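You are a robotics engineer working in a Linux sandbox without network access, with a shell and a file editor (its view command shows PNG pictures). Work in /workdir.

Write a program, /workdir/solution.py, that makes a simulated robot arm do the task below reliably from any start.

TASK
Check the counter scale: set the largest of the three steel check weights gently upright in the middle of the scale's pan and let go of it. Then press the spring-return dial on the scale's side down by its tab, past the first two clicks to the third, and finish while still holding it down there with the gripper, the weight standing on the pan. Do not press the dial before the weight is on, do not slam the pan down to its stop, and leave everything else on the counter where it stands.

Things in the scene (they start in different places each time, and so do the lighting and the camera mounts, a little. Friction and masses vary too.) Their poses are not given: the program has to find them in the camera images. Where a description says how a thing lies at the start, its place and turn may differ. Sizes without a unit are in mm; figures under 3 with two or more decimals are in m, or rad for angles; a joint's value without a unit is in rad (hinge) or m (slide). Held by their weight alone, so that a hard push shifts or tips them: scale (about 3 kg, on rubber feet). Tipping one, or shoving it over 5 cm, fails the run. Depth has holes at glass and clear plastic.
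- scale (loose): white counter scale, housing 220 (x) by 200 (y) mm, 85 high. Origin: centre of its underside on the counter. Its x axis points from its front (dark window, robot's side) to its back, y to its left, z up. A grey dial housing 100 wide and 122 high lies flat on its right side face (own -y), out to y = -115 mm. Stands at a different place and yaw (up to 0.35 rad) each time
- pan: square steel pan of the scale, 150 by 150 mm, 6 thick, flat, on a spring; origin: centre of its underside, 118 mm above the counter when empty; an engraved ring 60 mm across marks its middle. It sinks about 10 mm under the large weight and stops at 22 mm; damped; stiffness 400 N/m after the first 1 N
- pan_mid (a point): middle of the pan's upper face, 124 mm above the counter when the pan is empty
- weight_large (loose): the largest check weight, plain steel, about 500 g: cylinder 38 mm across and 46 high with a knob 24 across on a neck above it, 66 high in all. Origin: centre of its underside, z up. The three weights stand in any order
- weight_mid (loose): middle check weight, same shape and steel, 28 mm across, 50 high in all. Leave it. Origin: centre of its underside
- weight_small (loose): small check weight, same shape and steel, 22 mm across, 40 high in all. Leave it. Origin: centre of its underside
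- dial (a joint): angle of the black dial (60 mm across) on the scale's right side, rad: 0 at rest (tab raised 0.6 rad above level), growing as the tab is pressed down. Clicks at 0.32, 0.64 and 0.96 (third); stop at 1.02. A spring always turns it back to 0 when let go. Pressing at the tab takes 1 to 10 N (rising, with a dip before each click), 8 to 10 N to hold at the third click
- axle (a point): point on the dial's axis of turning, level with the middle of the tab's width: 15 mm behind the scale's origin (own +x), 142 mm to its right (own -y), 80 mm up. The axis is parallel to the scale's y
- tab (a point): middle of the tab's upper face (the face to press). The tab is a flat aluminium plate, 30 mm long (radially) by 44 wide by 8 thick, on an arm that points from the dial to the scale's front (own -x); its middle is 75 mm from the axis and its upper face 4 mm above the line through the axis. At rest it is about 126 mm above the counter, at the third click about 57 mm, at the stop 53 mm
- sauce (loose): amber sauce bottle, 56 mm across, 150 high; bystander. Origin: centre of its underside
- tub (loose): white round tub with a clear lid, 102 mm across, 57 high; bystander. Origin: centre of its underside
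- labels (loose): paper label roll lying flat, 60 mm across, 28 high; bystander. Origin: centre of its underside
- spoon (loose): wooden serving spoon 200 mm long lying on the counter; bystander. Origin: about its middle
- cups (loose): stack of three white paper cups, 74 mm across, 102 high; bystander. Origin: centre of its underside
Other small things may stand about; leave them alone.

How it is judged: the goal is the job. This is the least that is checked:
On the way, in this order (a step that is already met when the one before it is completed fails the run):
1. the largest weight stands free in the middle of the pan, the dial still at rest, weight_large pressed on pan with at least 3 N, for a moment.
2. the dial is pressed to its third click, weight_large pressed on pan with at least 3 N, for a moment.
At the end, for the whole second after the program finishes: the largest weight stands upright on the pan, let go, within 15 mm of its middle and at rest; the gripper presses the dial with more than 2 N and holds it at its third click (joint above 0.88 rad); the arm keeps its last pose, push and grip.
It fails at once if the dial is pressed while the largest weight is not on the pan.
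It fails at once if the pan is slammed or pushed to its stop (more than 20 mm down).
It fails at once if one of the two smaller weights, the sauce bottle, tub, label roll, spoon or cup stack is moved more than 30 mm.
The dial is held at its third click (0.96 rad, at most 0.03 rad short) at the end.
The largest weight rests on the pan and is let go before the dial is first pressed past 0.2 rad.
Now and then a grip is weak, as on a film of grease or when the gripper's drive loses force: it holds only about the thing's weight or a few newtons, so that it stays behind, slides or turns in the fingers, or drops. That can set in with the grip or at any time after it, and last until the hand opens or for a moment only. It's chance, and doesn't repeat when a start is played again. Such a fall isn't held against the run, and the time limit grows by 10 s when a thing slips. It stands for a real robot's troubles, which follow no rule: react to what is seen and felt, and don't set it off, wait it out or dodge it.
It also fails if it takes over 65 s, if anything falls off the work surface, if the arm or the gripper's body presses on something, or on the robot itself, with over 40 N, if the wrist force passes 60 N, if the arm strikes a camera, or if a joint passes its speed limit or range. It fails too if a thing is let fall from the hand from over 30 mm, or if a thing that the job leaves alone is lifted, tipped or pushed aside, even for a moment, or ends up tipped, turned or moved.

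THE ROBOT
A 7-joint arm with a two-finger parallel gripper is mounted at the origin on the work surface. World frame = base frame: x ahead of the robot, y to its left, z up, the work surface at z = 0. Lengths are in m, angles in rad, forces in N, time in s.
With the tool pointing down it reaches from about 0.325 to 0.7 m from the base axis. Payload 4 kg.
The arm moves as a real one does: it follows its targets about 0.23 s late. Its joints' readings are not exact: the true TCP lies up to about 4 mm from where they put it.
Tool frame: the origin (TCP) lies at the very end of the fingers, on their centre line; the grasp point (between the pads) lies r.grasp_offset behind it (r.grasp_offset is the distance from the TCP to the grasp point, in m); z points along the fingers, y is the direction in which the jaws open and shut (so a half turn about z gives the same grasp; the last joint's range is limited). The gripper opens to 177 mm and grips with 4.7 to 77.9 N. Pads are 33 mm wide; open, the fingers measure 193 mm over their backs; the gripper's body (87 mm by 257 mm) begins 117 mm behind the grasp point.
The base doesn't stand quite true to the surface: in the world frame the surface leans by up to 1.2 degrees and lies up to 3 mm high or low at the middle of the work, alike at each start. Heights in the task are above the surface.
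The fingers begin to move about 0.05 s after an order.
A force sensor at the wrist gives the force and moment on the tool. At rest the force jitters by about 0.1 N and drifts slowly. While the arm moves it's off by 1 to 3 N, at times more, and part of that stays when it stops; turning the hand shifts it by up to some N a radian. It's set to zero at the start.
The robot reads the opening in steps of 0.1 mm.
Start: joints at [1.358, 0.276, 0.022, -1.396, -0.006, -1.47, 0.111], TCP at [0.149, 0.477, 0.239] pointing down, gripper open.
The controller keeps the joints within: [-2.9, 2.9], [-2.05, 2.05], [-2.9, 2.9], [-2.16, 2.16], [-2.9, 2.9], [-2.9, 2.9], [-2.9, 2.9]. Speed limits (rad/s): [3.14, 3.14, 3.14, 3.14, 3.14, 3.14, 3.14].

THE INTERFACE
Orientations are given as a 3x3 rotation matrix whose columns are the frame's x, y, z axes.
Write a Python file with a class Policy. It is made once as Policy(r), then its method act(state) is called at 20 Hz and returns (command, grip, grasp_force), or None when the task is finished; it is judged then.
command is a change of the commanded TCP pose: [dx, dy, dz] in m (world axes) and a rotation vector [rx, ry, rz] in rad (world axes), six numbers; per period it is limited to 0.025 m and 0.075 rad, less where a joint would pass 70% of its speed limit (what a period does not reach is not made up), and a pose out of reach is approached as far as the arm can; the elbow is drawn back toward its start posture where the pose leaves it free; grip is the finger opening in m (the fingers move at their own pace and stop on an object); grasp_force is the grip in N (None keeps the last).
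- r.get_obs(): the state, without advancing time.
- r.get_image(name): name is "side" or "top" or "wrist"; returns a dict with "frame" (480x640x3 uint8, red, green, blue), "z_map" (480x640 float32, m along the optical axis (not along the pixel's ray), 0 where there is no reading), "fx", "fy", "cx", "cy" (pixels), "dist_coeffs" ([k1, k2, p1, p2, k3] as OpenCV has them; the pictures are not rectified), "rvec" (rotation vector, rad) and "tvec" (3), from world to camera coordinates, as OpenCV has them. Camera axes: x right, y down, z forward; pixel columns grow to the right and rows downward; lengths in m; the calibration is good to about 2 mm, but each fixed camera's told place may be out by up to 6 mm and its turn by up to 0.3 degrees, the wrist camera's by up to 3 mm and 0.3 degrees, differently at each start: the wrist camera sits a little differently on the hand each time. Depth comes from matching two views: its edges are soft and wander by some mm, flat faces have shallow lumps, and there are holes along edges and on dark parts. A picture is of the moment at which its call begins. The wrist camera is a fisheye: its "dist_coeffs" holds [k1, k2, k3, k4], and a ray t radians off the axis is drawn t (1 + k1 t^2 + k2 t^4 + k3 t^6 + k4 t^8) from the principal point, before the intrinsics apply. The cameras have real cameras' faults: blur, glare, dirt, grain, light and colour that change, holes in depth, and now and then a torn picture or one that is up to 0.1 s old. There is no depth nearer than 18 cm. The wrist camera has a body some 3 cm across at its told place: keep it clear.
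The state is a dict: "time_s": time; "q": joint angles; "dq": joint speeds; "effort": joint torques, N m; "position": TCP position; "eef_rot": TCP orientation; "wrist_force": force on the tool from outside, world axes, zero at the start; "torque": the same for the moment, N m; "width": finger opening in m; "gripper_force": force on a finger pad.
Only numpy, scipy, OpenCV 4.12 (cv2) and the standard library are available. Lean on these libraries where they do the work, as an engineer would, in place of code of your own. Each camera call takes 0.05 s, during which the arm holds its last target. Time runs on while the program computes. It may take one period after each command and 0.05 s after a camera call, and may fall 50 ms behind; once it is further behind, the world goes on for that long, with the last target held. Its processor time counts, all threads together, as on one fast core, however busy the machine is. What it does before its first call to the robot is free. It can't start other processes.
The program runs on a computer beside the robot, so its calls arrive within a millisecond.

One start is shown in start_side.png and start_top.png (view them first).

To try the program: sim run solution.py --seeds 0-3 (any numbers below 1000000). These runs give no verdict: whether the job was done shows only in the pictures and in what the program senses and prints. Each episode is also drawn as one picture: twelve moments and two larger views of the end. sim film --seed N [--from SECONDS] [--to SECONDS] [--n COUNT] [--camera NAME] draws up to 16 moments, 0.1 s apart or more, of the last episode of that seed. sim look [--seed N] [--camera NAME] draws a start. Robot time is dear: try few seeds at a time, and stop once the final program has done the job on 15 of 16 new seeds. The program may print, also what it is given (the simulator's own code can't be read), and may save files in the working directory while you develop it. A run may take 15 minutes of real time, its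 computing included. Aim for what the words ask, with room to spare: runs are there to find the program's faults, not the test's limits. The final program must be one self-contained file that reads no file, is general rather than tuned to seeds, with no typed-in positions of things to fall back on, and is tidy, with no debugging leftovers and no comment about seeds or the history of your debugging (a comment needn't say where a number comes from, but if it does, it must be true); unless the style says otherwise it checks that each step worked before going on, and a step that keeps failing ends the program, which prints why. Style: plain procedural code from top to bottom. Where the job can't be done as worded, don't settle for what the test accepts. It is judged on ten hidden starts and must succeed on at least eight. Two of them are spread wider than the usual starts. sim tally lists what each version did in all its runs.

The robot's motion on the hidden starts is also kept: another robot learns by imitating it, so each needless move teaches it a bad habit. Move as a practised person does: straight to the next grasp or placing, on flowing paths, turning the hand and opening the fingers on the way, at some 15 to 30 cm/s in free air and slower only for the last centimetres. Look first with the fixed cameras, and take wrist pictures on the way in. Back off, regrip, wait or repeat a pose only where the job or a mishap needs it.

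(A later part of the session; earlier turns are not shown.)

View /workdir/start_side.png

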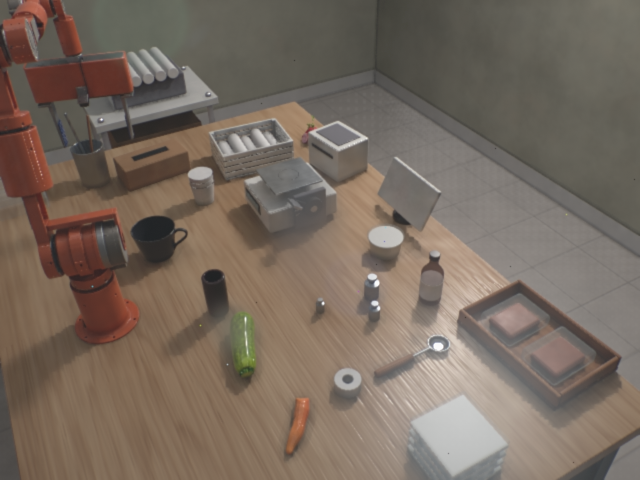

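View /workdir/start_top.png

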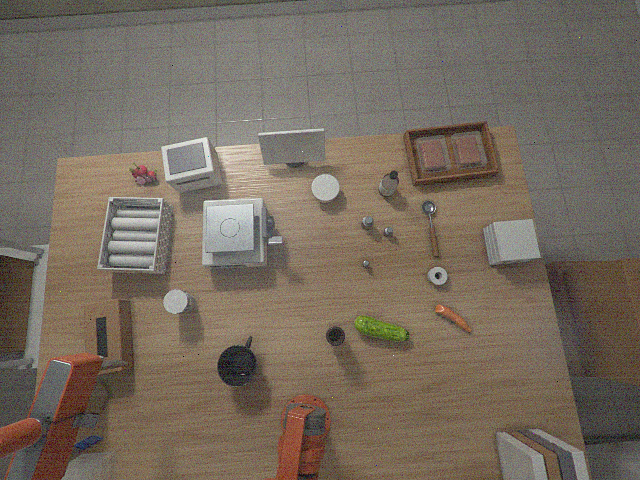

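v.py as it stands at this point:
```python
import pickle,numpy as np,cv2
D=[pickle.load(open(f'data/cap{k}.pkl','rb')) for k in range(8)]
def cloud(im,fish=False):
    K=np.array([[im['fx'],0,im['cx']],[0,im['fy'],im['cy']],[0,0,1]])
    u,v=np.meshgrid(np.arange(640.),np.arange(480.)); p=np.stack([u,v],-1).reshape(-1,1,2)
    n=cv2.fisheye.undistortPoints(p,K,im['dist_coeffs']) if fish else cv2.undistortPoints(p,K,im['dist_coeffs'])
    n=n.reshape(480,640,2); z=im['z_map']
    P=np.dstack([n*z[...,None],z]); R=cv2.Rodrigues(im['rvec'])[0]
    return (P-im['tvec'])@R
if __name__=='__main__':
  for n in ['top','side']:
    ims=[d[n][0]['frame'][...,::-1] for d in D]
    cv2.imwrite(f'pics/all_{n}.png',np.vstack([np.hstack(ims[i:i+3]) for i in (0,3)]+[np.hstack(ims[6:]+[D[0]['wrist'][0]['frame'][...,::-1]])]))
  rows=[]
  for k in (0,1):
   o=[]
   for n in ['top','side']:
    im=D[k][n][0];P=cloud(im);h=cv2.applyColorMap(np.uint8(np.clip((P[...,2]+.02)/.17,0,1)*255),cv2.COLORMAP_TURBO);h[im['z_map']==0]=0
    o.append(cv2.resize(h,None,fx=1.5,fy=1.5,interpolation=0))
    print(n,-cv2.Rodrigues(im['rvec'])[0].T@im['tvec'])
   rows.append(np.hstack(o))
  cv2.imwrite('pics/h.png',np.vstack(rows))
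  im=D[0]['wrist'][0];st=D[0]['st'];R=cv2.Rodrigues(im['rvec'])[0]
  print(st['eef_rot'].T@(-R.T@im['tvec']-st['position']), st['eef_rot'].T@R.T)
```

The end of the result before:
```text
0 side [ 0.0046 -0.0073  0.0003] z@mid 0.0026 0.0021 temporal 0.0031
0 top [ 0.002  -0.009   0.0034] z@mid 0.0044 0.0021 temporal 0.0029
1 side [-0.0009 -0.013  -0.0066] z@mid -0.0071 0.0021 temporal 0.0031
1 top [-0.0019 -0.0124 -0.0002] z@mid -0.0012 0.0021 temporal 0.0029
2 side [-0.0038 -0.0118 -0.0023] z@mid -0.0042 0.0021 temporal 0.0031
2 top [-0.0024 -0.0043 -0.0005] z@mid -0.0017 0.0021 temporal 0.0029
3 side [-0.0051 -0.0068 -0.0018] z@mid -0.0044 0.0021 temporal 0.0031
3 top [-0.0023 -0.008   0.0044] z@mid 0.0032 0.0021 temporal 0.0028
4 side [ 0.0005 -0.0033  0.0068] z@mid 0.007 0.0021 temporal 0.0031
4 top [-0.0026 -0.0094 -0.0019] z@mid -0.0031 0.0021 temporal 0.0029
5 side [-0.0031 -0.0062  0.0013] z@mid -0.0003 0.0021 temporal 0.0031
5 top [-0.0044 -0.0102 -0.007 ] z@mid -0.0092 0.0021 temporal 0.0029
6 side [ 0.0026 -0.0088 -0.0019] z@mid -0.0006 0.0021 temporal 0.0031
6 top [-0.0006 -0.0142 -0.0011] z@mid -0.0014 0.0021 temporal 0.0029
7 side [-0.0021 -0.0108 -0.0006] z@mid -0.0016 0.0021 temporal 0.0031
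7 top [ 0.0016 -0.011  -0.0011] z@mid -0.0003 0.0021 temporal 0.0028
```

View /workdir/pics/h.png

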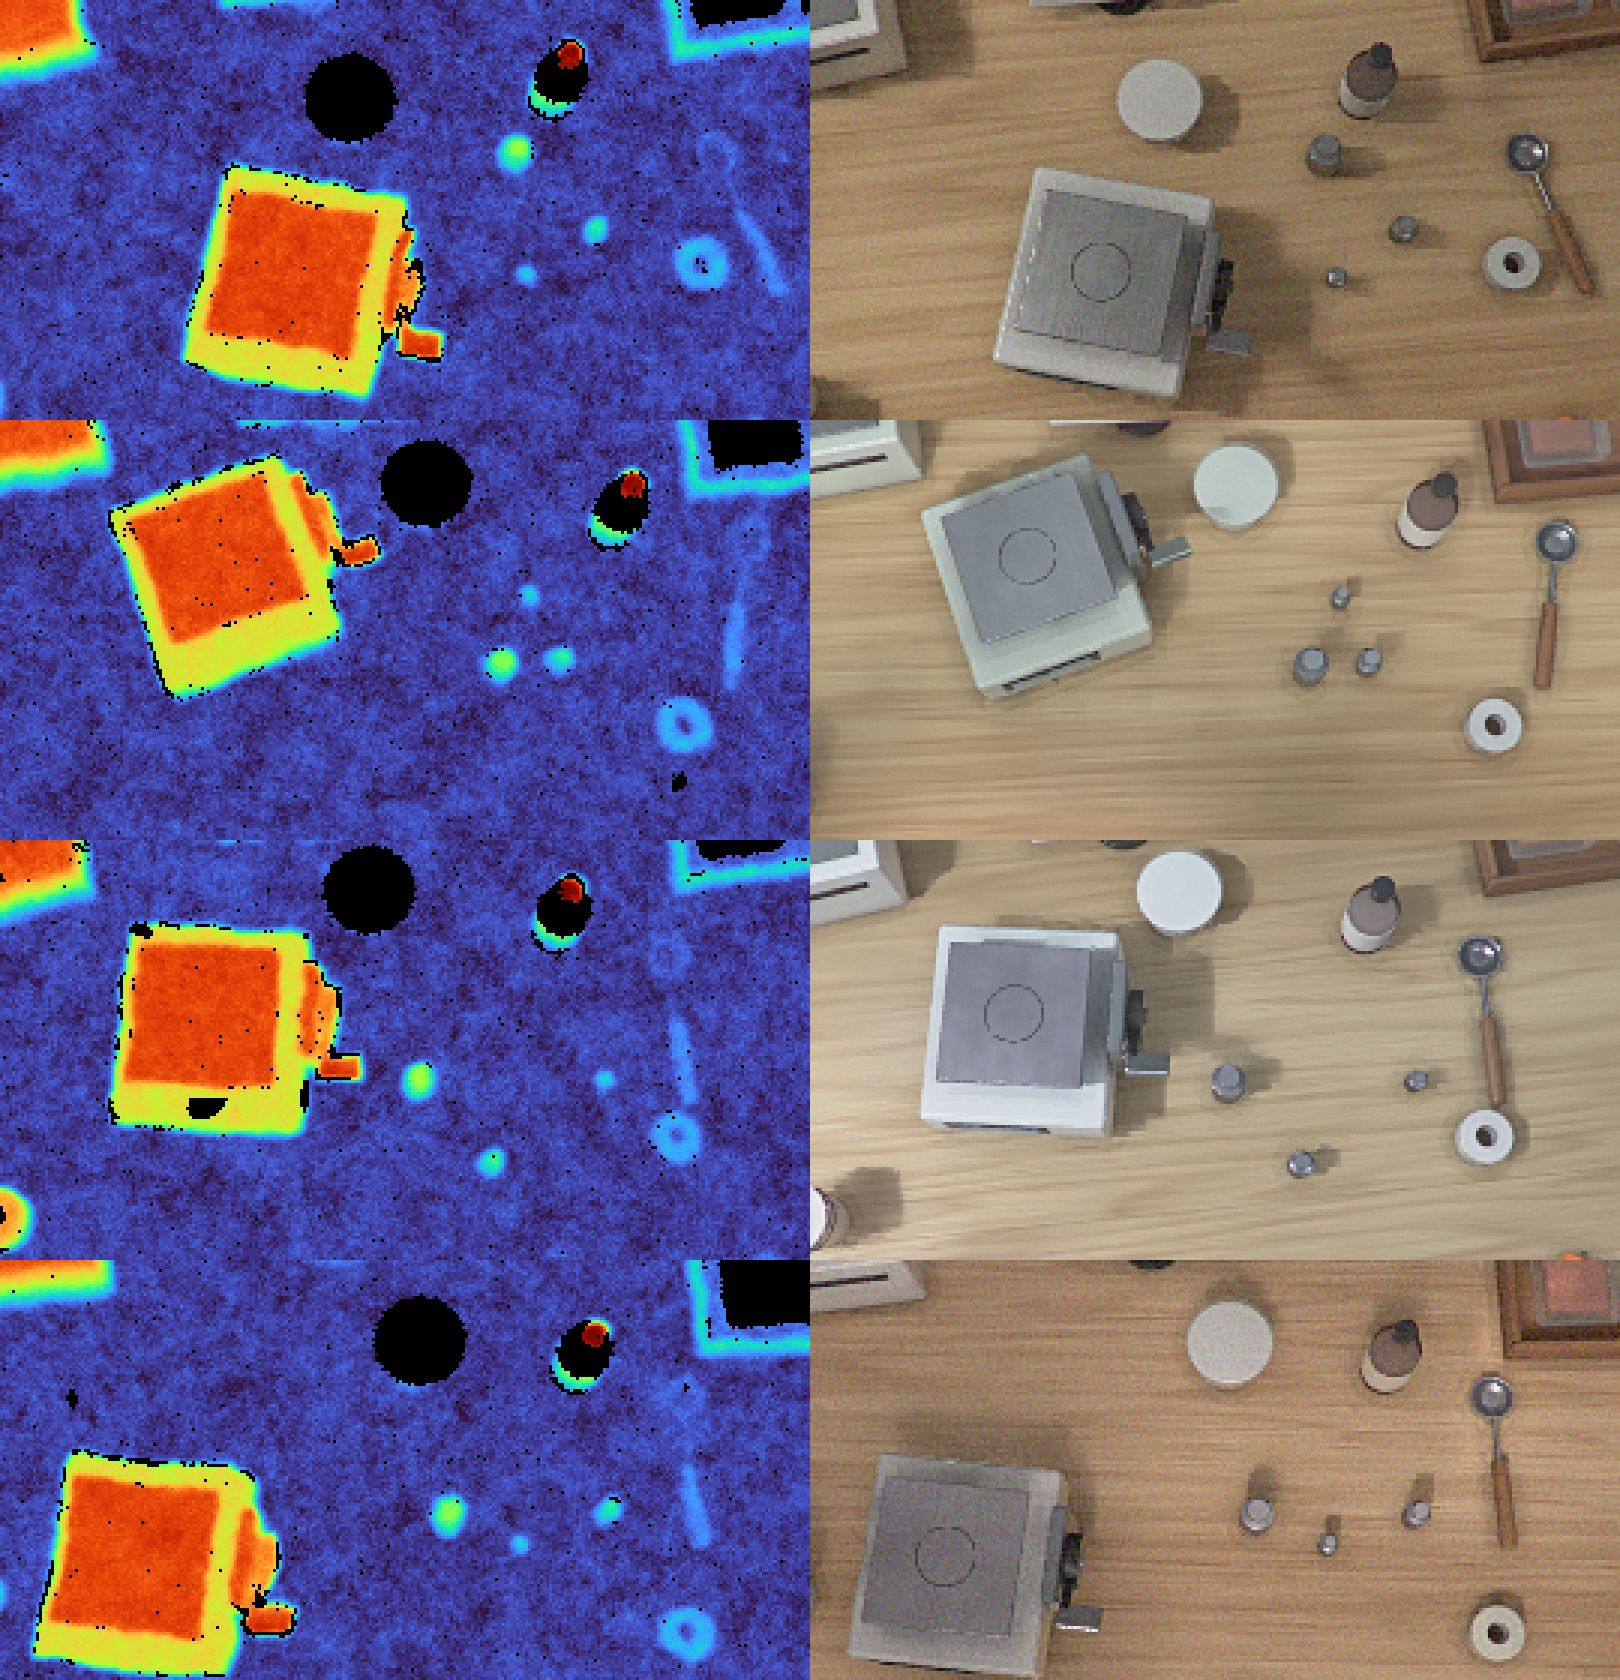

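```bash
cd /workdir; cat > perc.py <<'E'
import cv2
import numpy as np
from scipy import ndimage, optimize

PAN_HALF = 0.075
PAN_TOP = 0.124
HOUSING_TOP = 0.085
WEIGHT_RADIUS = 0.019
WEIGHT_BODY = 0.046
WEIGHT_HEIGHT = 0.066
RAYS = {}

def rot2(a):
    return np.array([[np.cos(a), -np.sin(a)], [np.sin(a), np.cos(a)]])

def pixel_rays(name, image):
    if name not in RAYS:
        K = np.array([[image["fx"], 0, image["cx"]], [0, image["fy"], image["cy"]], [0, 0, 1]])
        u, v = np.meshgrid(np.arange(160) * 4 + 1.5, np.arange(120) * 4 + 1.5)
        undistort = cv2.fisheye.undistortPoints if name == "wrist" else cv2.undistortPoints
        xy = undistort(np.dstack([u, v]).reshape(-1, 1, 2), K, np.asarray(image["dist_coeffs"], float))
        xy = cv2.resize(np.clip(xy, -9, 9).reshape(120, 160, 2), (640, 480))
        RAYS[name] = np.dstack([xy, np.ones((480, 640))]).astype(np.float32)
    return RAYS[name]

def fit_plane(points):
    A = np.c_[points[:, :2], np.ones(len(points))]
    keep = np.ones(len(points), bool)
    for tol in (0.012, 0.007, 0.004, 0.004):
        plane = np.linalg.lstsq(A[keep], points[keep, 2], rcond=None)[0]
        keep = abs(points[:, 2] - A @ plane) < tol
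    return plane

def make_view(name, images):
    image=images[-1]
    Z=np.array([i['z_map'] for i in images]); n=(Z>0).sum(0)
    z=(Z.sum(0)/np.maximum(n,1)).astype(np.float32)
    R = cv2.Rodrigues(np.asarray(image["rvec"], float))[0]
    eye = -R.T @ image["tvec"]
    rays = cv2.transform(pixel_rays(name, image), R.T)
    P = rays * z[..., None] + eye.astype(np.float32)
    valid = z > 0
    s = P[::5, ::5][valid[::5, ::5]]
    s = s[(abs(s[:, 2]) < 0.025) & (np.hypot(s[:, 0], s[:, 1]) < 0.8) & (s[:, 0] > 0.15) & (s[:,0]<0.75)]
    plane = fit_plane(s)
    h = P[..., 2] - plane[0] * P[..., 0] - plane[1] * P[..., 1] - plane[2]
    h[~valid] = np.nan
    return dict(eye=eye, rays=rays, xy=P[..., :2], h=h.astype(np.float32), plane=plane)

def at_height(view, sel, height):
    """Where the rays of the chosen pixels cross the level `height` above the counter."""
    rays, eye, plane = view["rays"][sel], view["eye"], view["plane"]
    n = np.array([-plane[0], -plane[1], 1.0])
    t = (height + plane[2] - eye @ n) / (rays @ n)
    return eye[:2] + rays[:, :2] * t[:, None]

def box_dist(p, half):
    return np.max(abs(p) - half, axis=1)

def fit_pan(view, centre, yaw, step=1):
    sub = {**view, **{k: view[k][::step, ::step] for k in ("rays", "h", "xy")}}
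    h = sub["h"]
    sel = (h > -0.02) & (h < 0.14) & (abs(sub['xy'][...,0]-centre[0])<0.25)& (abs(sub['xy'][...,1]-centre[1])<0.25)
    p = at_height(sub, sel, PAN_TOP)
    high = np.clip((h[sel] - HOUSING_TOP) / (PAN_TOP - HOUSING_TOP), 0, 1)
    x = np.r_[centre, yaw]
    for band, soft in ((0.02, 0.004), (0.009, 0.002)):
        near = abs(box_dist((p - x[:2]) @ rot2(x[2]), PAN_HALF)) < band
        if near.sum() < 100: return None
        pn, hn = p[near], high[near]
        f = lambda x: 0.5 - 0.5 * np.tanh(box_dist((pn - x[:2]) @ rot2(x[2]), PAN_HALF+(x[3] if len(x)>3 else 0)) / (2*soft)) - hn
        fit = optimize.least_squares(f, x, method='lm', max_nfev=40)
        x = fit.x
    return x, np.sqrt(np.mean(fit.fun ** 2)), near.sum()

def find_scale(view):
    h = view["h"]
    mask = cv2.morphologyEx(np.uint8(abs(h - PAN_TOP) < 0.012), cv2.MORPH_CLOSE, np.ones((2, 2), np.uint8))
    mask = cv2.morphologyEx(mask, cv2.MORPH_OPEN, np.ones((7, 7), np.uint8))
    n, labels, stats, _ = cv2.connectedComponentsWithStats(mask)
    best=None
    ledge = view["xy"][abs(h - HOUSING_TOP) < 0.008]
    for i in range(1, n):
        if stats[i, 4] < 500: continue
        p = at_height(view, labels == i, PAN_TOP)
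        centre, size, angle = cv2.minAreaRect(np.float32(p * 1000))
        centre=np.array(centre)/1000
        yaw = (np.radians(angle) + np.pi / 4) % (np.pi / 2) - np.pi / 4
        d = box_dist((ledge - centre) @ rot2(yaw), PAN_HALF)
        score = np.sum((d > 0.005) & (d < 0.05))
        if abs(np.array(size) - 150).max() < 35 and (best is None or score>best[0]): best=(score,centre,yaw)
    if best is None: return None
    return fit_pan(view, best[1], best[2])

def find_weight(view):
    h = view["h"]
    mask = np.uint8(h > 0.022)
    n, labels, stats, _ = cv2.connectedComponentsWithStats(mask)
    out=[]
    for i in range(1, n):
        if not 25<stats[i,4]<500: continue
        x,y,w,hh=stats[i,:4]; win=np.s_[y:y+hh,x:x+w]; m=labels[win]==i
        p=view['xy'][win][m]; hs=h[win][m]
        c=p[hs>0.6*hs.max()].mean(0)
        if not 0.25<np.hypot(*c)<0.8: continue
        out.append((c.round(3),round(float(np.percentile(hs,92)),4),round(float(np.percentile(np.linalg.norm(p-c,axis=1),90)),4),int(m.sum())))
    return out
E
cat > t1.py <<'E'
from v import D
from perc import *
import time
for k,d in enumerate(D):
  for n in ('top','side'):
    t=time.time();v=make_view(n,d[n]);t1=time.time();s=find_scale(v);t2=time.time();w=find_weight(v);t3=time.time()
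    print(k,n,s,np.round([t1-t,t2-t1,t3-t2],3))
    for a in w: print('     ',a)
    if s and n=='top':
        x=s[0];m=abs(v['h']-.085)<.008;q=(v['xy'][m]-x[:2])@rot2(x[2]);q=q[(abs(q)<.14).all(1)];print('   housing',np.percentile(q,[.5,99.5],axis=0).T.round(3).ravel())
        m=v['h']>.11;q=(v['xy'][m]-x[:2])@rot2(x[2]);m2=(q[:,1]<-.122)&(q[:,1]>-.18)&(q[:,0]<-.035)&(q[:,0]>-.11);print('   tab',q[m2].mean(0).round(4),v['h'][m][m2].mean())
E
OMP_NUM_THREADS=1 python3 t1.py
```

```text
0 top (array([ 0.5157493 ,  0.02591132, -0.28389127]), np.float64(0.10200162675883827), np.int64(1132)) [0.182 0.065 0.015]
      (array([ 0.715, -0.286], dtype=float32), 0.1509, 0.0354, 68)
      (array([ 0.696, -0.269], dtype=float32), 0.0614, 0.0256, 78)
      (array([ 0.64 , -0.231], dtype=float32), 0.0659, 0.0211, 112)
      (array([ 0.546, -0.31 ], dtype=float32), 0.0466, 0.0134, 50)
      (array([ 0.499, -0.425], dtype=float32), 0.0297, 0.0256, 156)
      (array([ 0.299, -0.475], dtype=float32), 0.027, 0.0198, 73)
      (array([ 0.267, -0.514], dtype=float32), 0.0253, 0.0178, 36)
      (array([ 0.257, -0.111], dtype=float32), 0.1007, 0.0334, 273)
   housing [-0.107  0.106 -0.129  0.095]
   tab [-0.0477 -0.1418] 0.122824945
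0 side (array([ 0.51391054,  0.02592901, -0.29442868]), np.float64(0.24228217585171513), np.int64(800)) [0.071 0.071 0.019]
      (array([ 0.699, -0.077], dtype=float32), 0.0425, 0.0401, 166)
      (array([ 0.721, -0.274], dtype=float32), 0.1453, 0.0982, 94)
      (array([ 0.637, -0.231], dtype=float32), 0.0595, 0.025, 235)
      (array([ 0.698, -0.297], dtype=float32), 0.0659, 0.0317, 299)
      (array([ 0.506, -0.222], dtype=float32), 0.0327, 0.0125, 38)
      (array([ 0.545, -0.307], dtype=float32), 0.0448, 0.018, 101)
      (array([ 0.493, -0.426], dtype=float32), 0.0295, 0.0255, 281)
      (array([ 0.285, -0.494], dtype=float32), 0.0275, 0.0404, 224)
      (array([-0.08, -0.55], dtype=float32), 0.1808, 0.0934, 37)
1 top (array([0.61450744, 0.06199418, 0.05442491]), np.float64(0.10330682027197217), np.int64(1073)) [0.024 0.084 0.015]
      (array([ 0.728, -0.298], dtype=float32), 0.1517, 0.0646, 69)
      (array([ 0.71, -0.29], dtype=float32), 0.0635, 0.028, 85)
      (array([ 0.617, -0.239], dtype=float32), 0.0478, 0.0126, 46)
      (array([ 0.502, -0.316], dtype=float32), 0.0642, 0.0194, 120)
      (array([ 0.475, -0.405], dtype=float32), 0.0291, 0.0264, 167)
      (array([ 0.293, -0.485], dtype=float32), 0.0286, 0.0184, 69)
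      (array([ 0.253, -0.114], dtype=float32), 0.1048, 0.0319, 277)
      (array([ 0.265, -0.521], dtype=float32), 0.0261, 0.0154, 35)
   housing [-0.108  0.106 -0.132  0.094]
   tab [-0.0477 -0.1421] 0.12484189
1 side (array([0.61617107, 0.06078316, 0.02694212]), np.float64(0.2561416367384633), np.int64(634)) [0.034 0.095 0.012]
      (array([ 0.738, -0.289], dtype=float32), 0.1419, 0.1216, 100)
      (array([ 0.711, -0.16 ], dtype=float32), 0.0418, 0.0356, 151)
      (array([ 0.718, -0.31 ], dtype=float32), 0.0639, 0.0312, 325)
      (array([ 0.617, -0.239], dtype=float32), 0.0468, 0.0188, 103)
      (array([ 0.49, -0.23], dtype=float32), 0.034, 0.0112, 37)
      (array([ 0.505, -0.32 ], dtype=float32), 0.0586, 0.0209, 247)
      (array([ 0.477, -0.407], dtype=float32), 0.0277, 0.0272, 247)
      (array([ 0.281, -0.499], dtype=float32), 0.0298, 0.039, 336)
2 top (array([0.6518074 , 0.11039472, 0.32680039]), np.float64(0.11478235256336981), np.int64(1024)) [0.029 0.07  0.01 ]
      (array([ 0.709, -0.332], dtype=float32), 0.1476, 0.0556, 78)
      (array([ 0.687, -0.322], dtype=float32), 0.0616, 0.0244, 75)
      (array([ 0.539, -0.19 ], dtype=float32), 0.0642, 0.0197, 99)
      (array([ 0.544, -0.257], dtype=float32), 0.046, 0.014, 56)
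      (array([ 0.466, -0.392], dtype=float32), 0.0286, 0.0263, 151)
      (array([ 0.286, -0.475], dtype=float32), 0.0291, 0.0296, 116)
      (array([ 0.247, -0.101], dtype=float32), 0.0989, 0.0316, 256)
   housing [-0.109  0.104 -0.13   0.097]
   tab [-0.0493 -0.14  ] 0.12254831
2 side (array([0.65296362, 0.09222679, 0.31416336]), np.float64(0.1865263973496892), np.int64(639)) [0.02  0.046 0.014]
      (array([0.147, 0.691], dtype=float32), 0.1869, 0.029, 35)
      (array([ 0.735, -0.162], dtype=float32), 0.0428, 0.0394, 174)
      (array([ 0.717, -0.341], dtype=float32), 0.1486, 0.0461, 112)
      (array([ 0.545, -0.206], dtype=float32), 0.0586, 0.0299, 241)
      (array([ 0.627, -0.245], dtype=float32), 0.0292, 0.0097, 27)
      (array([ 0.697, -0.361], dtype=float32), 0.0646, 0.0321, 351)
      (array([ 0.549, -0.271], dtype=float32), 0.0427, 0.0151, 106)
      (array([ 0.472, -0.406], dtype=float32), 0.0289, 0.026, 272)
      (array([ 0.276, -0.506], dtype=float32), 0.0278, 0.0392, 279)
3 top (array([ 0.59777582,  0.18795966, -0.32858971]), np.float64(0.10875269153204914), np.int64(1109)) [0.021 0.045 0.006]
      (array([ 0.578, -0.087], dtype=float32), 0.0652, 0.0197, 131)
      (array([ 0.452, -0.175], dtype=float32), 0.0496, 0.0131, 51)
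      (array([ 0.418, -0.409], dtype=float32), 0.0282, 0.0272, 159)
      (array([ 0.287, -0.491], dtype=float32), 0.0287, 0.0387, 128)
      (array([ 0.253, -0.109], dtype=float32), 0.1018, 0.0306, 253)
   housing [-0.109  0.105 -0.131  0.097]
   tab [-0.0504 -0.1399] 0.12394263
3 side (array([ 0.58796551,  0.18613247, -0.3361969 ]), np.float64(0.1924922894931983), np.int64(601)) [0.021 0.047 0.008]
      (array([ 0.575, -0.086], dtype=float32), 0.0575, 0.0279, 212)
      (array([ 0.718, -0.131], dtype=float32), 0.0429, 0.0369, 175)
      (array([ 0.449, -0.175], dtype=float32), 0.0477, 0.0231, 120)
      (array([ 0.584, -0.289], dtype=float32), 0.0299, 0.012, 34)
      (array([ 0.411, -0.413], dtype=float32), 0.0307, 0.0278, 391)
      (array([ 0.277, -0.498], dtype=float32), 0.0257, 0.0387, 237)
      (array([-0.093, -0.576], dtype=float32), 0.2015, 0.0847, 106)
4 top (array([ 0.61798598,  0.10812922, -0.14192641]), np.float64(0.09062240416079612), np.int64(1077)) [0.02  0.047 0.006]
      (array([ 0.706, -0.286], dtype=float32), 0.1502, 0.0619, 70)
      (array([ 0.687, -0.278], dtype=float32), 0.0615, 0.0281, 77)
      (array([ 0.539, -0.109], dtype=float32), 0.067, 0.019, 111)
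      (array([ 0.45 , -0.386], dtype=float32), 0.028, 0.0239, 131)
      (array([ 0.444, -0.178], dtype=float32), 0.0492, 0.0136, 60)
      (array([ 0.278, -0.493], dtype=float32), 0.0274, 0.0401, 118)
      (array([ 0.247, -0.11 ], dtype=float32), 0.1027, 0.0315, 268)
   housing [-0.109  0.105 -0.132  0.096]
   tab [-0.0501 -0.141 ] 0.121630505
4 side (array([ 0.6130302 ,  0.0994473 , -0.15423965]), np.float64(0.19171117147489483), np.int64(672)) [0.021 0.045 0.007]
      (array([ 0.741, -0.11 ], dtype=float32), 0.043, 0.0384, 168)
      (array([ 0.711, -0.282], dtype=float32), 0.1466, 0.044, 93)
      (array([ 0.534, -0.111], dtype=float32), 0.0599, 0.0311, 210)
      (array([ 0.692, -0.3  ], dtype=float32), 0.0622, 0.0317, 344)
      (array([ 0.44 , -0.182], dtype=float32), 0.0395, 0.0182, 108)
      (array([ 0.522, -0.323], dtype=float32), 0.0318, 0.013, 49)
      (array([ 0.452, -0.39 ], dtype=float32), 0.0264, 0.0259, 210)
      (array([ 0.283, -0.493], dtype=float32), 0.0276, 0.0302, 212)
5 top (array([ 0.68063432,  0.03149276, -0.29611019]), np.float64(0.10728456742147652), np.int64(987)) [0.021 0.042 0.006]
      (array([ 0.731, -0.314], dtype=float32), 0.0576, 0.0255, 79)
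      (array([ 0.537, -0.302], dtype=float32), 0.0475, 0.0118, 45)
      (array([ 0.436, -0.282], dtype=float32), 0.064, 0.0197, 124)
      (array([ 0.44 , -0.434], dtype=float32), 0.0288, 0.027, 155)
      (array([ 0.242, -0.109], dtype=float32), 0.101, 0.0316, 256)
      (array([ 0.275, -0.491], dtype=float32), 0.0281, 0.039, 145)
   housing [-0.109  0.105 -0.132  0.094]
   tab [-0.0488 -0.1411] 0.12354114
5 side (array([ 0.67670022,  0.02837139, -0.27679831]), np.float64(0.15989898927303653), np.int64(723)) [0.02  0.051 0.012]
      (array([ 0.732, -0.245], dtype=float32), 0.043, 0.0337, 163)
      (array([ 0.578, -0.184], dtype=float32), 0.0301, 0.0118, 32)
      (array([ 0.54 , -0.303], dtype=float32), 0.0429, 0.0173, 96)
      (array([ 0.434, -0.285], dtype=float32), 0.0613, 0.0275, 274)
      (array([ 0.437, -0.436], dtype=float32), 0.0315, 0.0276, 335)
      (array([ 0.276, -0.5  ], dtype=float32), 0.0274, 0.0434, 234)
      (array([-0.102, -0.585], dtype=float32), 0.2025, 0.036, 340)
6 top (array([ 0.47622974,  0.16971437, -0.08642249]), np.float64(0.09448000589511708), np.int64(1161)) [0.021 0.055 0.012]
      (array([ 0.719, -0.293], dtype=float32), 0.1503, 0.0549, 65)
      (array([ 0.698, -0.286], dtype=float32), 0.0606, 0.0275, 80)
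      (array([ 0.539, -0.149], dtype=float32), 0.0643, 0.021, 122)
      (array([ 0.55 , -0.327], dtype=float32), 0.0461, 0.0131, 49)
      (array([ 0.419, -0.414], dtype=float32), 0.0308, 0.0268, 185)
      (array([ 0.282, -0.496], dtype=float32), 0.0281, 0.0411, 146)
      (array([ 0.248, -0.112], dtype=float32), 0.1039, 0.0317, 278)
   housing [-0.108  0.105 -0.134  0.096]
   tab [-0.048  -0.1424] 0.12419556
6 side (array([ 0.48152344,  0.17072825, -0.12976243]), np.float64(0.23665473653928187), np.int64(658)) [0.021 0.057 0.015]
      (array([ 0.721, -0.14 ], dtype=float32), 0.0428, 0.0369, 153)
      (array([ 0.728, -0.287], dtype=float32), 0.148, 0.0221, 83)
      (array([ 0.548, -0.145], dtype=float32), 0.0565, 0.0256, 202)
      (array([ 0.712, -0.304], dtype=float32), 0.0651, 0.0294, 332)
      (array([ 0.524, -0.222], dtype=float32), 0.0356, 0.0133, 48)
      (array([ 0.554, -0.323], dtype=float32), 0.0451, 0.0178, 112)
      (array([ 0.421, -0.41 ], dtype=float32), 0.0298, 0.0275, 371)
      (array([ 0.294, -0.479], dtype=float32), 0.028, 0.019, 112)
      (array([ 0.266, -0.519], dtype=float32), 0.0246, 0.0161, 47)
      (array([-0.094, -0.573], dtype=float32), 0.2005, 0.0245, 181)
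7 top (array([ 0.49632645,  0.1512809 , -0.18386119]), np.float64(0.11089221433806452), np.int64(1139)) [0.021 0.058 0.011]
      (array([ 0.735, -0.269], dtype=float32), 0.0579, 0.0273, 88)
      (array([ 0.614, -0.229], dtype=float32), 0.0446, 0.013, 54)
      (array([ 0.423, -0.309], dtype=float32), 0.0635, 0.0209, 128)
      (array([ 0.412, -0.445], dtype=float32), 0.0303, 0.0268, 186)
      (array([ 0.247, -0.111], dtype=float32), 0.0994, 0.0316, 254)
      (array([ 0.289, -0.482], dtype=float32), 0.0274, 0.0232, 77)
   housing [-0.107  0.105 -0.128  0.095]
   tab [-0.0501 -0.14  ] 0.12388089
7 side (array([ 0.48878007,  0.15628166, -0.19161753]), np.float64(0.2151196040658727), np.int64(648)) [0.02  0.058 0.007]
      (array([ 0.718, -0.156], dtype=float32), 0.0432, 0.0379, 183)
      (array([ 0.741, -0.286], dtype=float32), 0.0652, 0.0354, 324)
      (array([ 0.612, -0.222], dtype=float32), 0.0416, 0.0173, 90)
      (array([ 0.471, -0.174], dtype=float32), 0.0331, 0.0114, 35)
      (array([ 0.418, -0.307], dtype=float32), 0.0578, 0.0246, 245)
      (array([ 0.409, -0.442], dtype=float32), 0.0285, 0.0269, 301)
      (array([ 0.271, -0.497], dtype=float32), 0.0264, 0.0391, 212)
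      (array([-0.095, -0.575], dtype=float32), 0.2007, 0.0892, 124)
```

```bash
cd /workdir; cat > fly.py <<'E'
import sys; sys.path.insert(0,'/workdir')
import pickle,glob
from scipy.spatial.transform import Rotation as Rot
exec(open('/workdir/perc.py').read())
def Rof(y): return Rot.from_euler('z',y).as_matrix()@np.diag([1,-1,-1.])
class Policy:
    def __init__(s,r): s.r=r; s.g=s.run(); s.log=[]; s.ims=[]
    def act(s,st):
        s.st=st
        return next(s.g,None)
    def go(s,goal,T,grip,hold=0.8,pics=()):
        a=s.c.copy(); t0=s.st['time_s']; pics=list(pics)
        while s.st['time_s']<t0+T+hold:
            if pics and s.st['time_s']-t0>=pics[0]:
                pics.pop(0); o=s.r.get_obs(); s.ims.append((o,s.r.get_image('wrist')))
            t=s.r.get_obs()['time_s']
            u=min(1,(t+.05-t0)/T); n=a+(np.array(goal)-a)*u**3*(10-15*u+6*u*u)
            d=n-s.c; d[:3]*=min(1,.025/(np.linalg.norm(d[:3])+1e-9)); d[3]=np.clip(d[3],-.075,.075); s.c=s.c+d
            s.log.append((t,s.c.copy(),s.st))
            yield np.r_[d[:3],0,0,d[3]],grip,40
    def run(s):
        top=[s.r.get_image('top') for i in range(3)]
        v=make_view('top',top); pan=find_scale(v)[0]
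        w=min(find_weight(v),key=lambda a:abs(a[1]-.065)+abs(a[2]-.02))[0]
        s.st=s.r.get_obs(); R=s.st['eef_rot']; s.c=np.r_[s.st['position'],np.arctan2(R[1,0],R[0,0])]
        print(pan,w,s.st['time_s'])
        y=np.pi/2+pan[2]; tab=pan[:2]+rot2(pan[2])@[-.05,-.142]
        yield from s.go([*w,.2,y],3.2,.07,pics=[1.2,1.6,2,2.4,2.8,3.2,3.9])
        yield from s.go([*w,.10,y],1,.07,pics=[.7,1.7])
        yield from s.go([*w,.2,y],1,.07,hold=0)
        yield from s.go([*pan[:2],.19,y],1.5,.038,pics=[.8,1.2,2.2])
        yield from s.go([*tab,.17,y],1.2,0,pics=[.8,1.9])
        side=s.r.get_image('side')
        pickle.dump(dict(log=s.log,ims=s.ims,top=top,pan=pan,w=w,side=side),open('/workdir/data/fly%.3f.pkl'%pan[0],'wb'))
E
sim run fly.py --seeds 0-1; ls data pics
cat > t2.py <<'E'
import pickle,glob,numpy as np,cv2
f=sorted(glob.glob('data/fly*'))[0];d=pickle.load(open(f,'rb'))
for t,c,st in d['log'][::3]: print(round(t,2),round(st['time_s'],2),c.round(4),(st['position']-c[:3]).round(4),st['wrist_force'].round(1),round(st['width'],4),st['q'][6].round(2),st['eef_rot'][:,2].round(3))
I=[d['ims'][i][1]['frame'][...,::-1] for i in (1,3,6,8,9,11,12,13)]+[d['side']['frame'][...,::-1]]
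cv2.imwrite('pics/w.png',np.vstack([np.hstack(I[i:i+3]) for i in(0,3,6)]))
E
python3 t2.py
```

View /workdir/pics/w.png

```text
seed 0: ran (12.7 s)
  peaks (forces smoothed over 0.04 s; joint_speed as a share of its limit): {'wrist_N': 2.37, 'joint_speed': 0.37}
  printed:
    [ 0.59777582  0.18795966 -0.32858971] [ 0.578 -0.087] 0.15
seed 1: ran (12.7 s)
  peaks (forces smoothed over 0.04 s; joint_speed as a share of its limit): {'wrist_N': 2.22, 'joint_speed': 0.58}
  printed:
    [0.6518074  0.11039472 0.32680039] [ 0.539 -0.19 ] 0.15
seed 0 drawn, picture: /workdir/pics/film_10_0.png
seed 1 drawn, picture: /workdir/pics/film_10_1.png
2 run
data:
cap0.pkl
cap1.pkl
cap2.pkl
cap3.pkl
cap4.pkl
cap5.pkl
cap6.pkl
cap7.pkl
fly0.598.pkl
fly0.652.pkl

pics:
all_side.png
all_top.png
film_10_0.png
film_10_1.png
h.png
0.15 0.15 [0.1467 0.4775 0.2363 1.2724] [-0.  0.  0.] [ 0.  0. -0.] 0.1775 0.11 [-0.002 -0.006 -1.   ]
0.3 0.3 [0.1477 0.4762 0.2363 1.2723] [-0.0009  0.0013  0.0001] [-0.1 -0.1 -0. ] 0.1651 0.11 [-0.002 -0.006 -1.   ]
0.45 0.45 [0.1515 0.4713 0.2359 1.2721] [-0.0047  0.0062  0.0004] [-0.1 -0.1  0.1] 0.136 0.11 [-0.002 -0.006 -1.   ]
0.6 0.6 [0.1596 0.4607 0.2353 1.2715] [-0.0102  0.0166  0.0027] [-0.6  0.2 -0.1] 0.1061 0.11 [ 0.     0.002 -1.   ]
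0.75 0.75 [0.1728 0.4434 0.2341 1.2706] [-0.0165  0.0258  0.0038] [-1.2 -0.   0.4] 0.0766 0.09 [ 0.002  0.001 -1.   ]
0.9 0.9 [0.1914 0.4191 0.2326 1.2693] [-0.0255  0.037   0.0047] [-0.8  0.1 -0.4] 0.0703 0.06 [ 0.001  0.001 -1.   ]
1.05 1.05 [0.2153 0.3878 0.2306 1.2676] [-0.0347  0.0492  0.0057] [-0.4  0.7  0.1] 0.07 0.02 [ 0.001  0.001 -1.   ]
1.2 1.2 [0.244  0.3502 0.2281 1.2656] [-0.0433  0.0614  0.0066] [ 0.5  1.5 -0.5] 0.07 -0.04 [ 0.001  0.001 -1.   ]
1.4 1.35 [0.2806 0.3023 0.2251 1.2625] [-0.0547  0.0772  0.0078] [-1.1  1.5 -1.7] 0.07 -0.12 [ 0.002  0.001 -1.   ]
1.55 1.55 [0.3247 0.2446 0.2213 1.2599] [-0.0621  0.0866  0.0086] [-0.4  1.3  0.1] 0.07 -0.25 [ 0.001 -0.001 -1.   ]
1.7 1.7 [0.3624 0.1952 0.2182 1.2573] [-0.0643  0.0928  0.0088] [-0.2  0.5 -0.1] 0.07 -0.39 [ 0.002  0.001 -1.   ]
1.9 1.9 [0.4078 0.1357 0.2143 1.2538] [-0.0611  0.0859  0.0094] [ 0.9 -0.9  0.4] 0.07 -0.58 [ 0.003  0.002 -1.   ]
2.05 2.05 [0.448  0.0831 0.211  1.2513] [-0.0712  0.096   0.0086] [0.1 2.9 0.6] 0.07 -0.73 [-0.005  0.001 -1.   ]
2.25 2.25 [0.4896 0.0287 0.2074 1.2483] [-0.0591  0.0818  0.008 ] [ 1.3 -1.7  0.9] 0.07 -0.94 [ 0.     0.001 -1.   ]
2.4 2.4 [ 0.518  -0.0084  0.2051  1.2464] [-0.0564  0.0785  0.0082] [-0.2  2.  -1.1] 0.07 -1.07 [-0.001  0.002 -1.   ]
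2.6 2.55 [ 0.5464 -0.0456  0.2027  1.2444] [-0.0507  0.0683  0.0084] [ 0.5 -2.   0.1] 0.07 -1.18 [ 0.005 -0.002 -1.   ]
2.75 2.75 [ 0.5614 -0.0652  0.2014  1.2434] [-0.0346  0.0433  0.0069] [ 0.5  1.2 -1.2] 0.07 -1.27 [ 0.001 -0.002 -1.   ]
2.9 2.9 [ 0.5711 -0.0779  0.2006  1.2427] [-0.0234  0.0286  0.0059] [ 1.6 -1.1 -0.1] 0.07 -1.32 [ 0.004 -0.003 -1.   ]
3.1 3.1 [ 0.577  -0.0857  0.2001  1.2423] [-0.0122  0.0137  0.0045] [0.3 0.5 0.3] 0.07 -1.35 [ 0.003  0.    -1.   ]
3.25 3.25 [ 0.578  -0.087   0.2     1.2422] [-0.0047  0.0061  0.0034] [ 0.2 -0.3  0.2] 0.07 -1.36 [ 0.002  0.    -1.   ]
3.45 3.45 [ 0.578  -0.087   0.2     1.2422] [0.0003 0.0015 0.0025] [-0.4  0.1  0.2] 0.07 -1.37 [ 0.001  0.    -1.   ]
3.6 3.6 [ 0.578  -0.087   0.2     1.2422] [0.0014 0.0006 0.0021] [-0.5  0.3 -0.4] 0.07 -1.36 [ 0.  0. -1.]
3.75 3.75 [ 0.578  -0.087   0.2     1.2422] [0.0022 0.0003 0.0012] [-0.3  0.3 -0.6] 0.07 -1.36 [-0.001 -0.    -1.   ]
3.9 3.9 [ 0.578  -0.087   0.2     1.2422] [0.0031 0.0002 0.0012] [ 0.2 -0.1 -0.3] 0.07 -1.35 [-0.001 -0.    -1.   ]
4.1 4.05 [ 0.578  -0.087   0.2     1.2422] [0.0024 0.     0.0018] [-0.2  0.4 -0.1] 0.07 -1.35 [-0.001 -0.    -1.   ]
4.25 4.25 [ 0.578  -0.087   0.1973  1.2422] [ 0.0015 -0.      0.0048] [0.  0.2 0. ] 0.07 -1.34 [-0.002  0.    -1.   ]
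4.4 4.4 [ 0.578  -0.087   0.1837  1.2422] [ 0.0018 -0.0001  0.0175] [-0.5  0.2  0. ] 0.07 -1.34 [-0.  0. -1.]
4.55 4.55 [ 0.578  -0.087   0.1593  1.2422] [ 0.002  -0.0001  0.0352] [ 0.4  0.7 -0.2] 0.07 -1.34 [ 0.001  0.    -1.   ]
4.7 4.7 [ 0.578  -0.087   0.1317  1.2422] [ 0.0023 -0.0002  0.0487] [-0.4 -0.7  1.2] 0.07 -1.33 [ 0.004 -0.    -1.   ]
4.85 4.85 [ 0.578  -0.087   0.1104  1.2422] [ 0.0022 -0.0001  0.0473] [ 0.1 -0.7 -0.4] 0.07 -1.33 [ 0.004  0.    -1.   ]
5.05 5.05 [ 0.578  -0.087   0.1001  1.2422] [0.0018 0.0001 0.0279] [-0.1 -0.2 -0.3] 0.07 -1.33 [ 0.003  0.    -1.   ]
5.2 5.2 [ 0.578  -0.087   0.1     1.2422] [0.0018 0.     0.0127] [-0.  -0.6 -1. ] 0.07 -1.33 [ 0.001  0.    -1.   ]
5.35 5.35 [ 0.578  -0.087   0.1     1.2422] [ 0.0019 -0.0001  0.0058] [-0.1  0.3  0.1] 0.07 -1.33 [ 0.001  0.    -1.   ]
5.5 5.5 [ 0.578  -0.087   0.1     1.2422] [ 0.002  -0.0001  0.0034] [-0.3 -0.1 -0.1] 0.07 -1.33 [ 0. -0. -1.]
5.65 5.65 [ 0.578  -0.087   0.1     1.2422] [ 0.0019 -0.0001  0.0022] [-0.3  0.1  0.1] 0.07 -1.32 [-0.  0. -1.]
5.8 5.8 [ 0.578  -0.087   0.1     1.2422] [ 0.0017 -0.0001  0.0013] [ 0.   0.1 -0. ] 0.07 -1.32 [-0.002  0.    -1.   ]
6.0 6.0 [ 0.578  -0.087   0.1001  1.2422] [ 0.0015 -0.0001  0.0001] [0.3 0.2 0.1] 0.07 -1.32 [-0.003  0.    -1.   ]
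6.15 6.15 [ 0.578  -0.087   0.1058  1.2422] [ 0.0016 -0.0001 -0.0049] [-0.   0.3 -0.1] 0.07 -1.32 [-0.002  0.    -1.   ]
6.3 6.3 [ 0.578  -0.087   0.1235  1.2422] [ 0.0022 -0.0001 -0.0204] [-0.2 -0.1 -0.3] 0.07 -1.31 [ 0.001 -0.    -1.   ]
6.45 6.45 [ 0.578  -0.087   0.15    1.2422] [-0.0005  0.0001 -0.0371] [-0.5  0.4 -1.2] 0.07 -1.31 [-0.006  0.001 -1.   ]
6.6 6.6 [ 0.578  -0.087   0.1765  1.2422] [ 0.0011  0.     -0.0435] [-0.4 -0.6 -0.7] 0.07 -1.31 [-0.002  0.    -1.   ]
6.75 6.75 [ 0.578  -0.087   0.1942  1.2422] [ 0.0016 -0.     -0.0367] [-0.1 -0.3 -0. ] 0.07 -1.3 [-0.002  0.    -1.   ]
6.9 6.9 [ 0.578  -0.087   0.1999  1.2422] [ 0.0017 -0.0001 -0.0201] [-0.5 -0.1  1.8] 0.07 -1.3 [-0.001  0.    -1.   ]
7.05 7.05 [ 0.5781 -0.0863  0.2     1.2422] [ 0.0018 -0.0008 -0.0061] [-0.1 -0.3  0.7] 0.07 -1.3 [ 0. -0. -1.]
7.2 7.2 [ 0.5787 -0.0772  0.1996  1.2422] [ 0.001  -0.0096 -0.0003] [-0.   0.2 -0.1] 0.0483 -1.29 [-0. -0. -1.]
7.35 7.35 [ 0.5804 -0.0535  0.1988  1.2422] [-0.0006 -0.0307  0.0022] [ 0.1 -1.   0.1] 0.0384 -1.29 [-0.001 -0.    -1.   ]
7.5 7.5 [ 0.5832 -0.0151  0.1974  1.2422] [-0.0009 -0.0554  0.0051] [ 0.  -0.4  0.5] 0.038 -1.26 [ 0.002 -0.    -1.   ]
7.65 7.65 [0.5867 0.0333 0.1956 1.2422] [-0.0028 -0.0761  0.0062] [-1.1 -1.2 -0.4] 0.038 -1.21 [ 0. -0. -1.]
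7.8 7.8 [0.5903 0.0844 0.1938 1.2422] [-0.0036 -0.0878  0.0074] [0.3 0.2 0.2] 0.038 -1.14 [ 0.001  0.    -1.   ]
8.0 8.0 [0.5946 0.1431 0.1916 1.2422] [-0.0036 -0.0845  0.0082] [-1.2 -0.3 -0. ] 0.038 -1.03 [ 0.004  0.001 -1.   ]
8.15 8.15 [0.5966 0.172  0.1906 1.2422] [-0.0019 -0.0685  0.0077] [-1.2 -1.  -0.4] 0.038 -0.94 [ 0.004  0.001 -1.   ]
8.35 8.35 [0.5977 0.1872 0.19   1.2422] [-0.0001 -0.0303  0.0063] [-1.2  0.3  0.2] 0.038 -0.86 [ 0.006  0.004 -1.   ]
8.5 8.5 [0.5978 0.188  0.19   1.2422] [ 0.0013 -0.012   0.0048] [-0.   0.9 -0.1] 0.038 -0.83 [ 0.005  0.002 -1.   ]
8.65 8.65 [0.5978 0.188  0.19   1.2422] [ 0.0018 -0.004   0.0032] [-0.2 -0.5 -0.4] 0.038 -0.81 [ 0.002  0.001 -1.   ]
8.8 8.8 [0.5978 0.188  0.19   1.2422] [ 0.0021 -0.0017  0.0026] [ 0.2  0.1 -0.2] 0.038 -0.81 [ 0.001  0.    -1.   ]
8.95 8.95 [0.5978 0.188  0.19   1.2422] [ 0.0022 -0.0013  0.0023] [-0.5 -0.1 -0.1] 0.038 -0.81 [ 0.  0. -1.]
9.1 9.1 [0.5978 0.188  0.19   1.2422] [ 0.0027 -0.0026  0.0022] [-0.1 -0.9 -0.2] 0.038 -0.81 [ 0. -0. -1.]
9.3 9.25 [0.5978 0.188  0.19   1.2422] [ 0.0023 -0.0014  0.0022] [-0.1 -0.   0.2] 0.038 -0.81 [ 0. -0. -1.]
9.45 9.45 [0.5963 0.1861 0.1897 1.2422] [0.0035 0.0014 0.0025] [-0.1  0.  -0.1] 0.0337 -0.81 [ 0. -0. -1.]
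9.6 9.6 [0.5881 0.1757 0.1879 1.2422] [0.0116 0.0119 0.0042] [ 0.5 -0.2  0.8] 0.007 -0.81 [ 0. -0. -1.]
9.75 9.75 [0.5721 0.1554 0.1845 1.2422] [0.0225 0.0296 0.0046] [ 0.3  0.1 -0.2] 0.0004 -0.82 [-0.003 -0.001 -1.   ]
9.9 9.9 [0.5512 0.1288 0.18   1.2422] [0.033  0.0441 0.0077] [-0.4  1.  -0.3] 0.0004 -0.84 [-0.002 -0.001 -1.   ]
10.05 10.05 [0.5303 0.1022 0.1755 1.2422] [0.0383 0.0495 0.0093] [ 0.1  1.8 -0.3] 0.0004 -0.87 [-0.002 -0.001 -1.   ]
10.25 10.25 [0.5106 0.0773 0.1713 1.2422] [0.0322 0.04   0.0088] [-1.6  0.6 -0. ] 0.0004 -0.92 [-0.003 -0.002 -1.   ]
10.4 10.4 [0.5051 0.0703 0.1701 1.2422] [0.0204 0.0245 0.0064] [-0.6  0.5  0.3] 0.0004 -0.95 [-0.005 -0.003 -1.   ]
10.55 10.55 [0.5046 0.0697 0.17   1.2422] [0.0091 0.0102 0.004 ] [-0.  -0.4  0.4] 0.0004 -0.98 [-0.004 -0.002 -1.   ]
10.7 10.7 [0.5046 0.0697 0.17   1.2422] [0.0042 0.0036 0.0028] [ 0.4 -0.2  0.5] 0.0004 -0.99 [-0.002 -0.001 -1.   ]
10.85 10.85 [0.5046 0.0697 0.17   1.2422] [0.0025 0.0012 0.0023] [-0.3  0.1 -0. ] 0.0004 -0.99 [-0.001 -0.    -1.   ]
11.0 11.0 [0.5046 0.0697 0.17   1.2422] [0.0021 0.0004 0.0022] [ 0.2  0.3 -0.4] 0.0004 -1.0 [-0. -0. -1.]
11.15 11.15 [0.5046 0.0697 0.17   1.2422] [0.0019 0.0001 0.0022] [-0.2  0.2 -0.4] 0.0004 -1.0 [-0.  0. -1.]
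```

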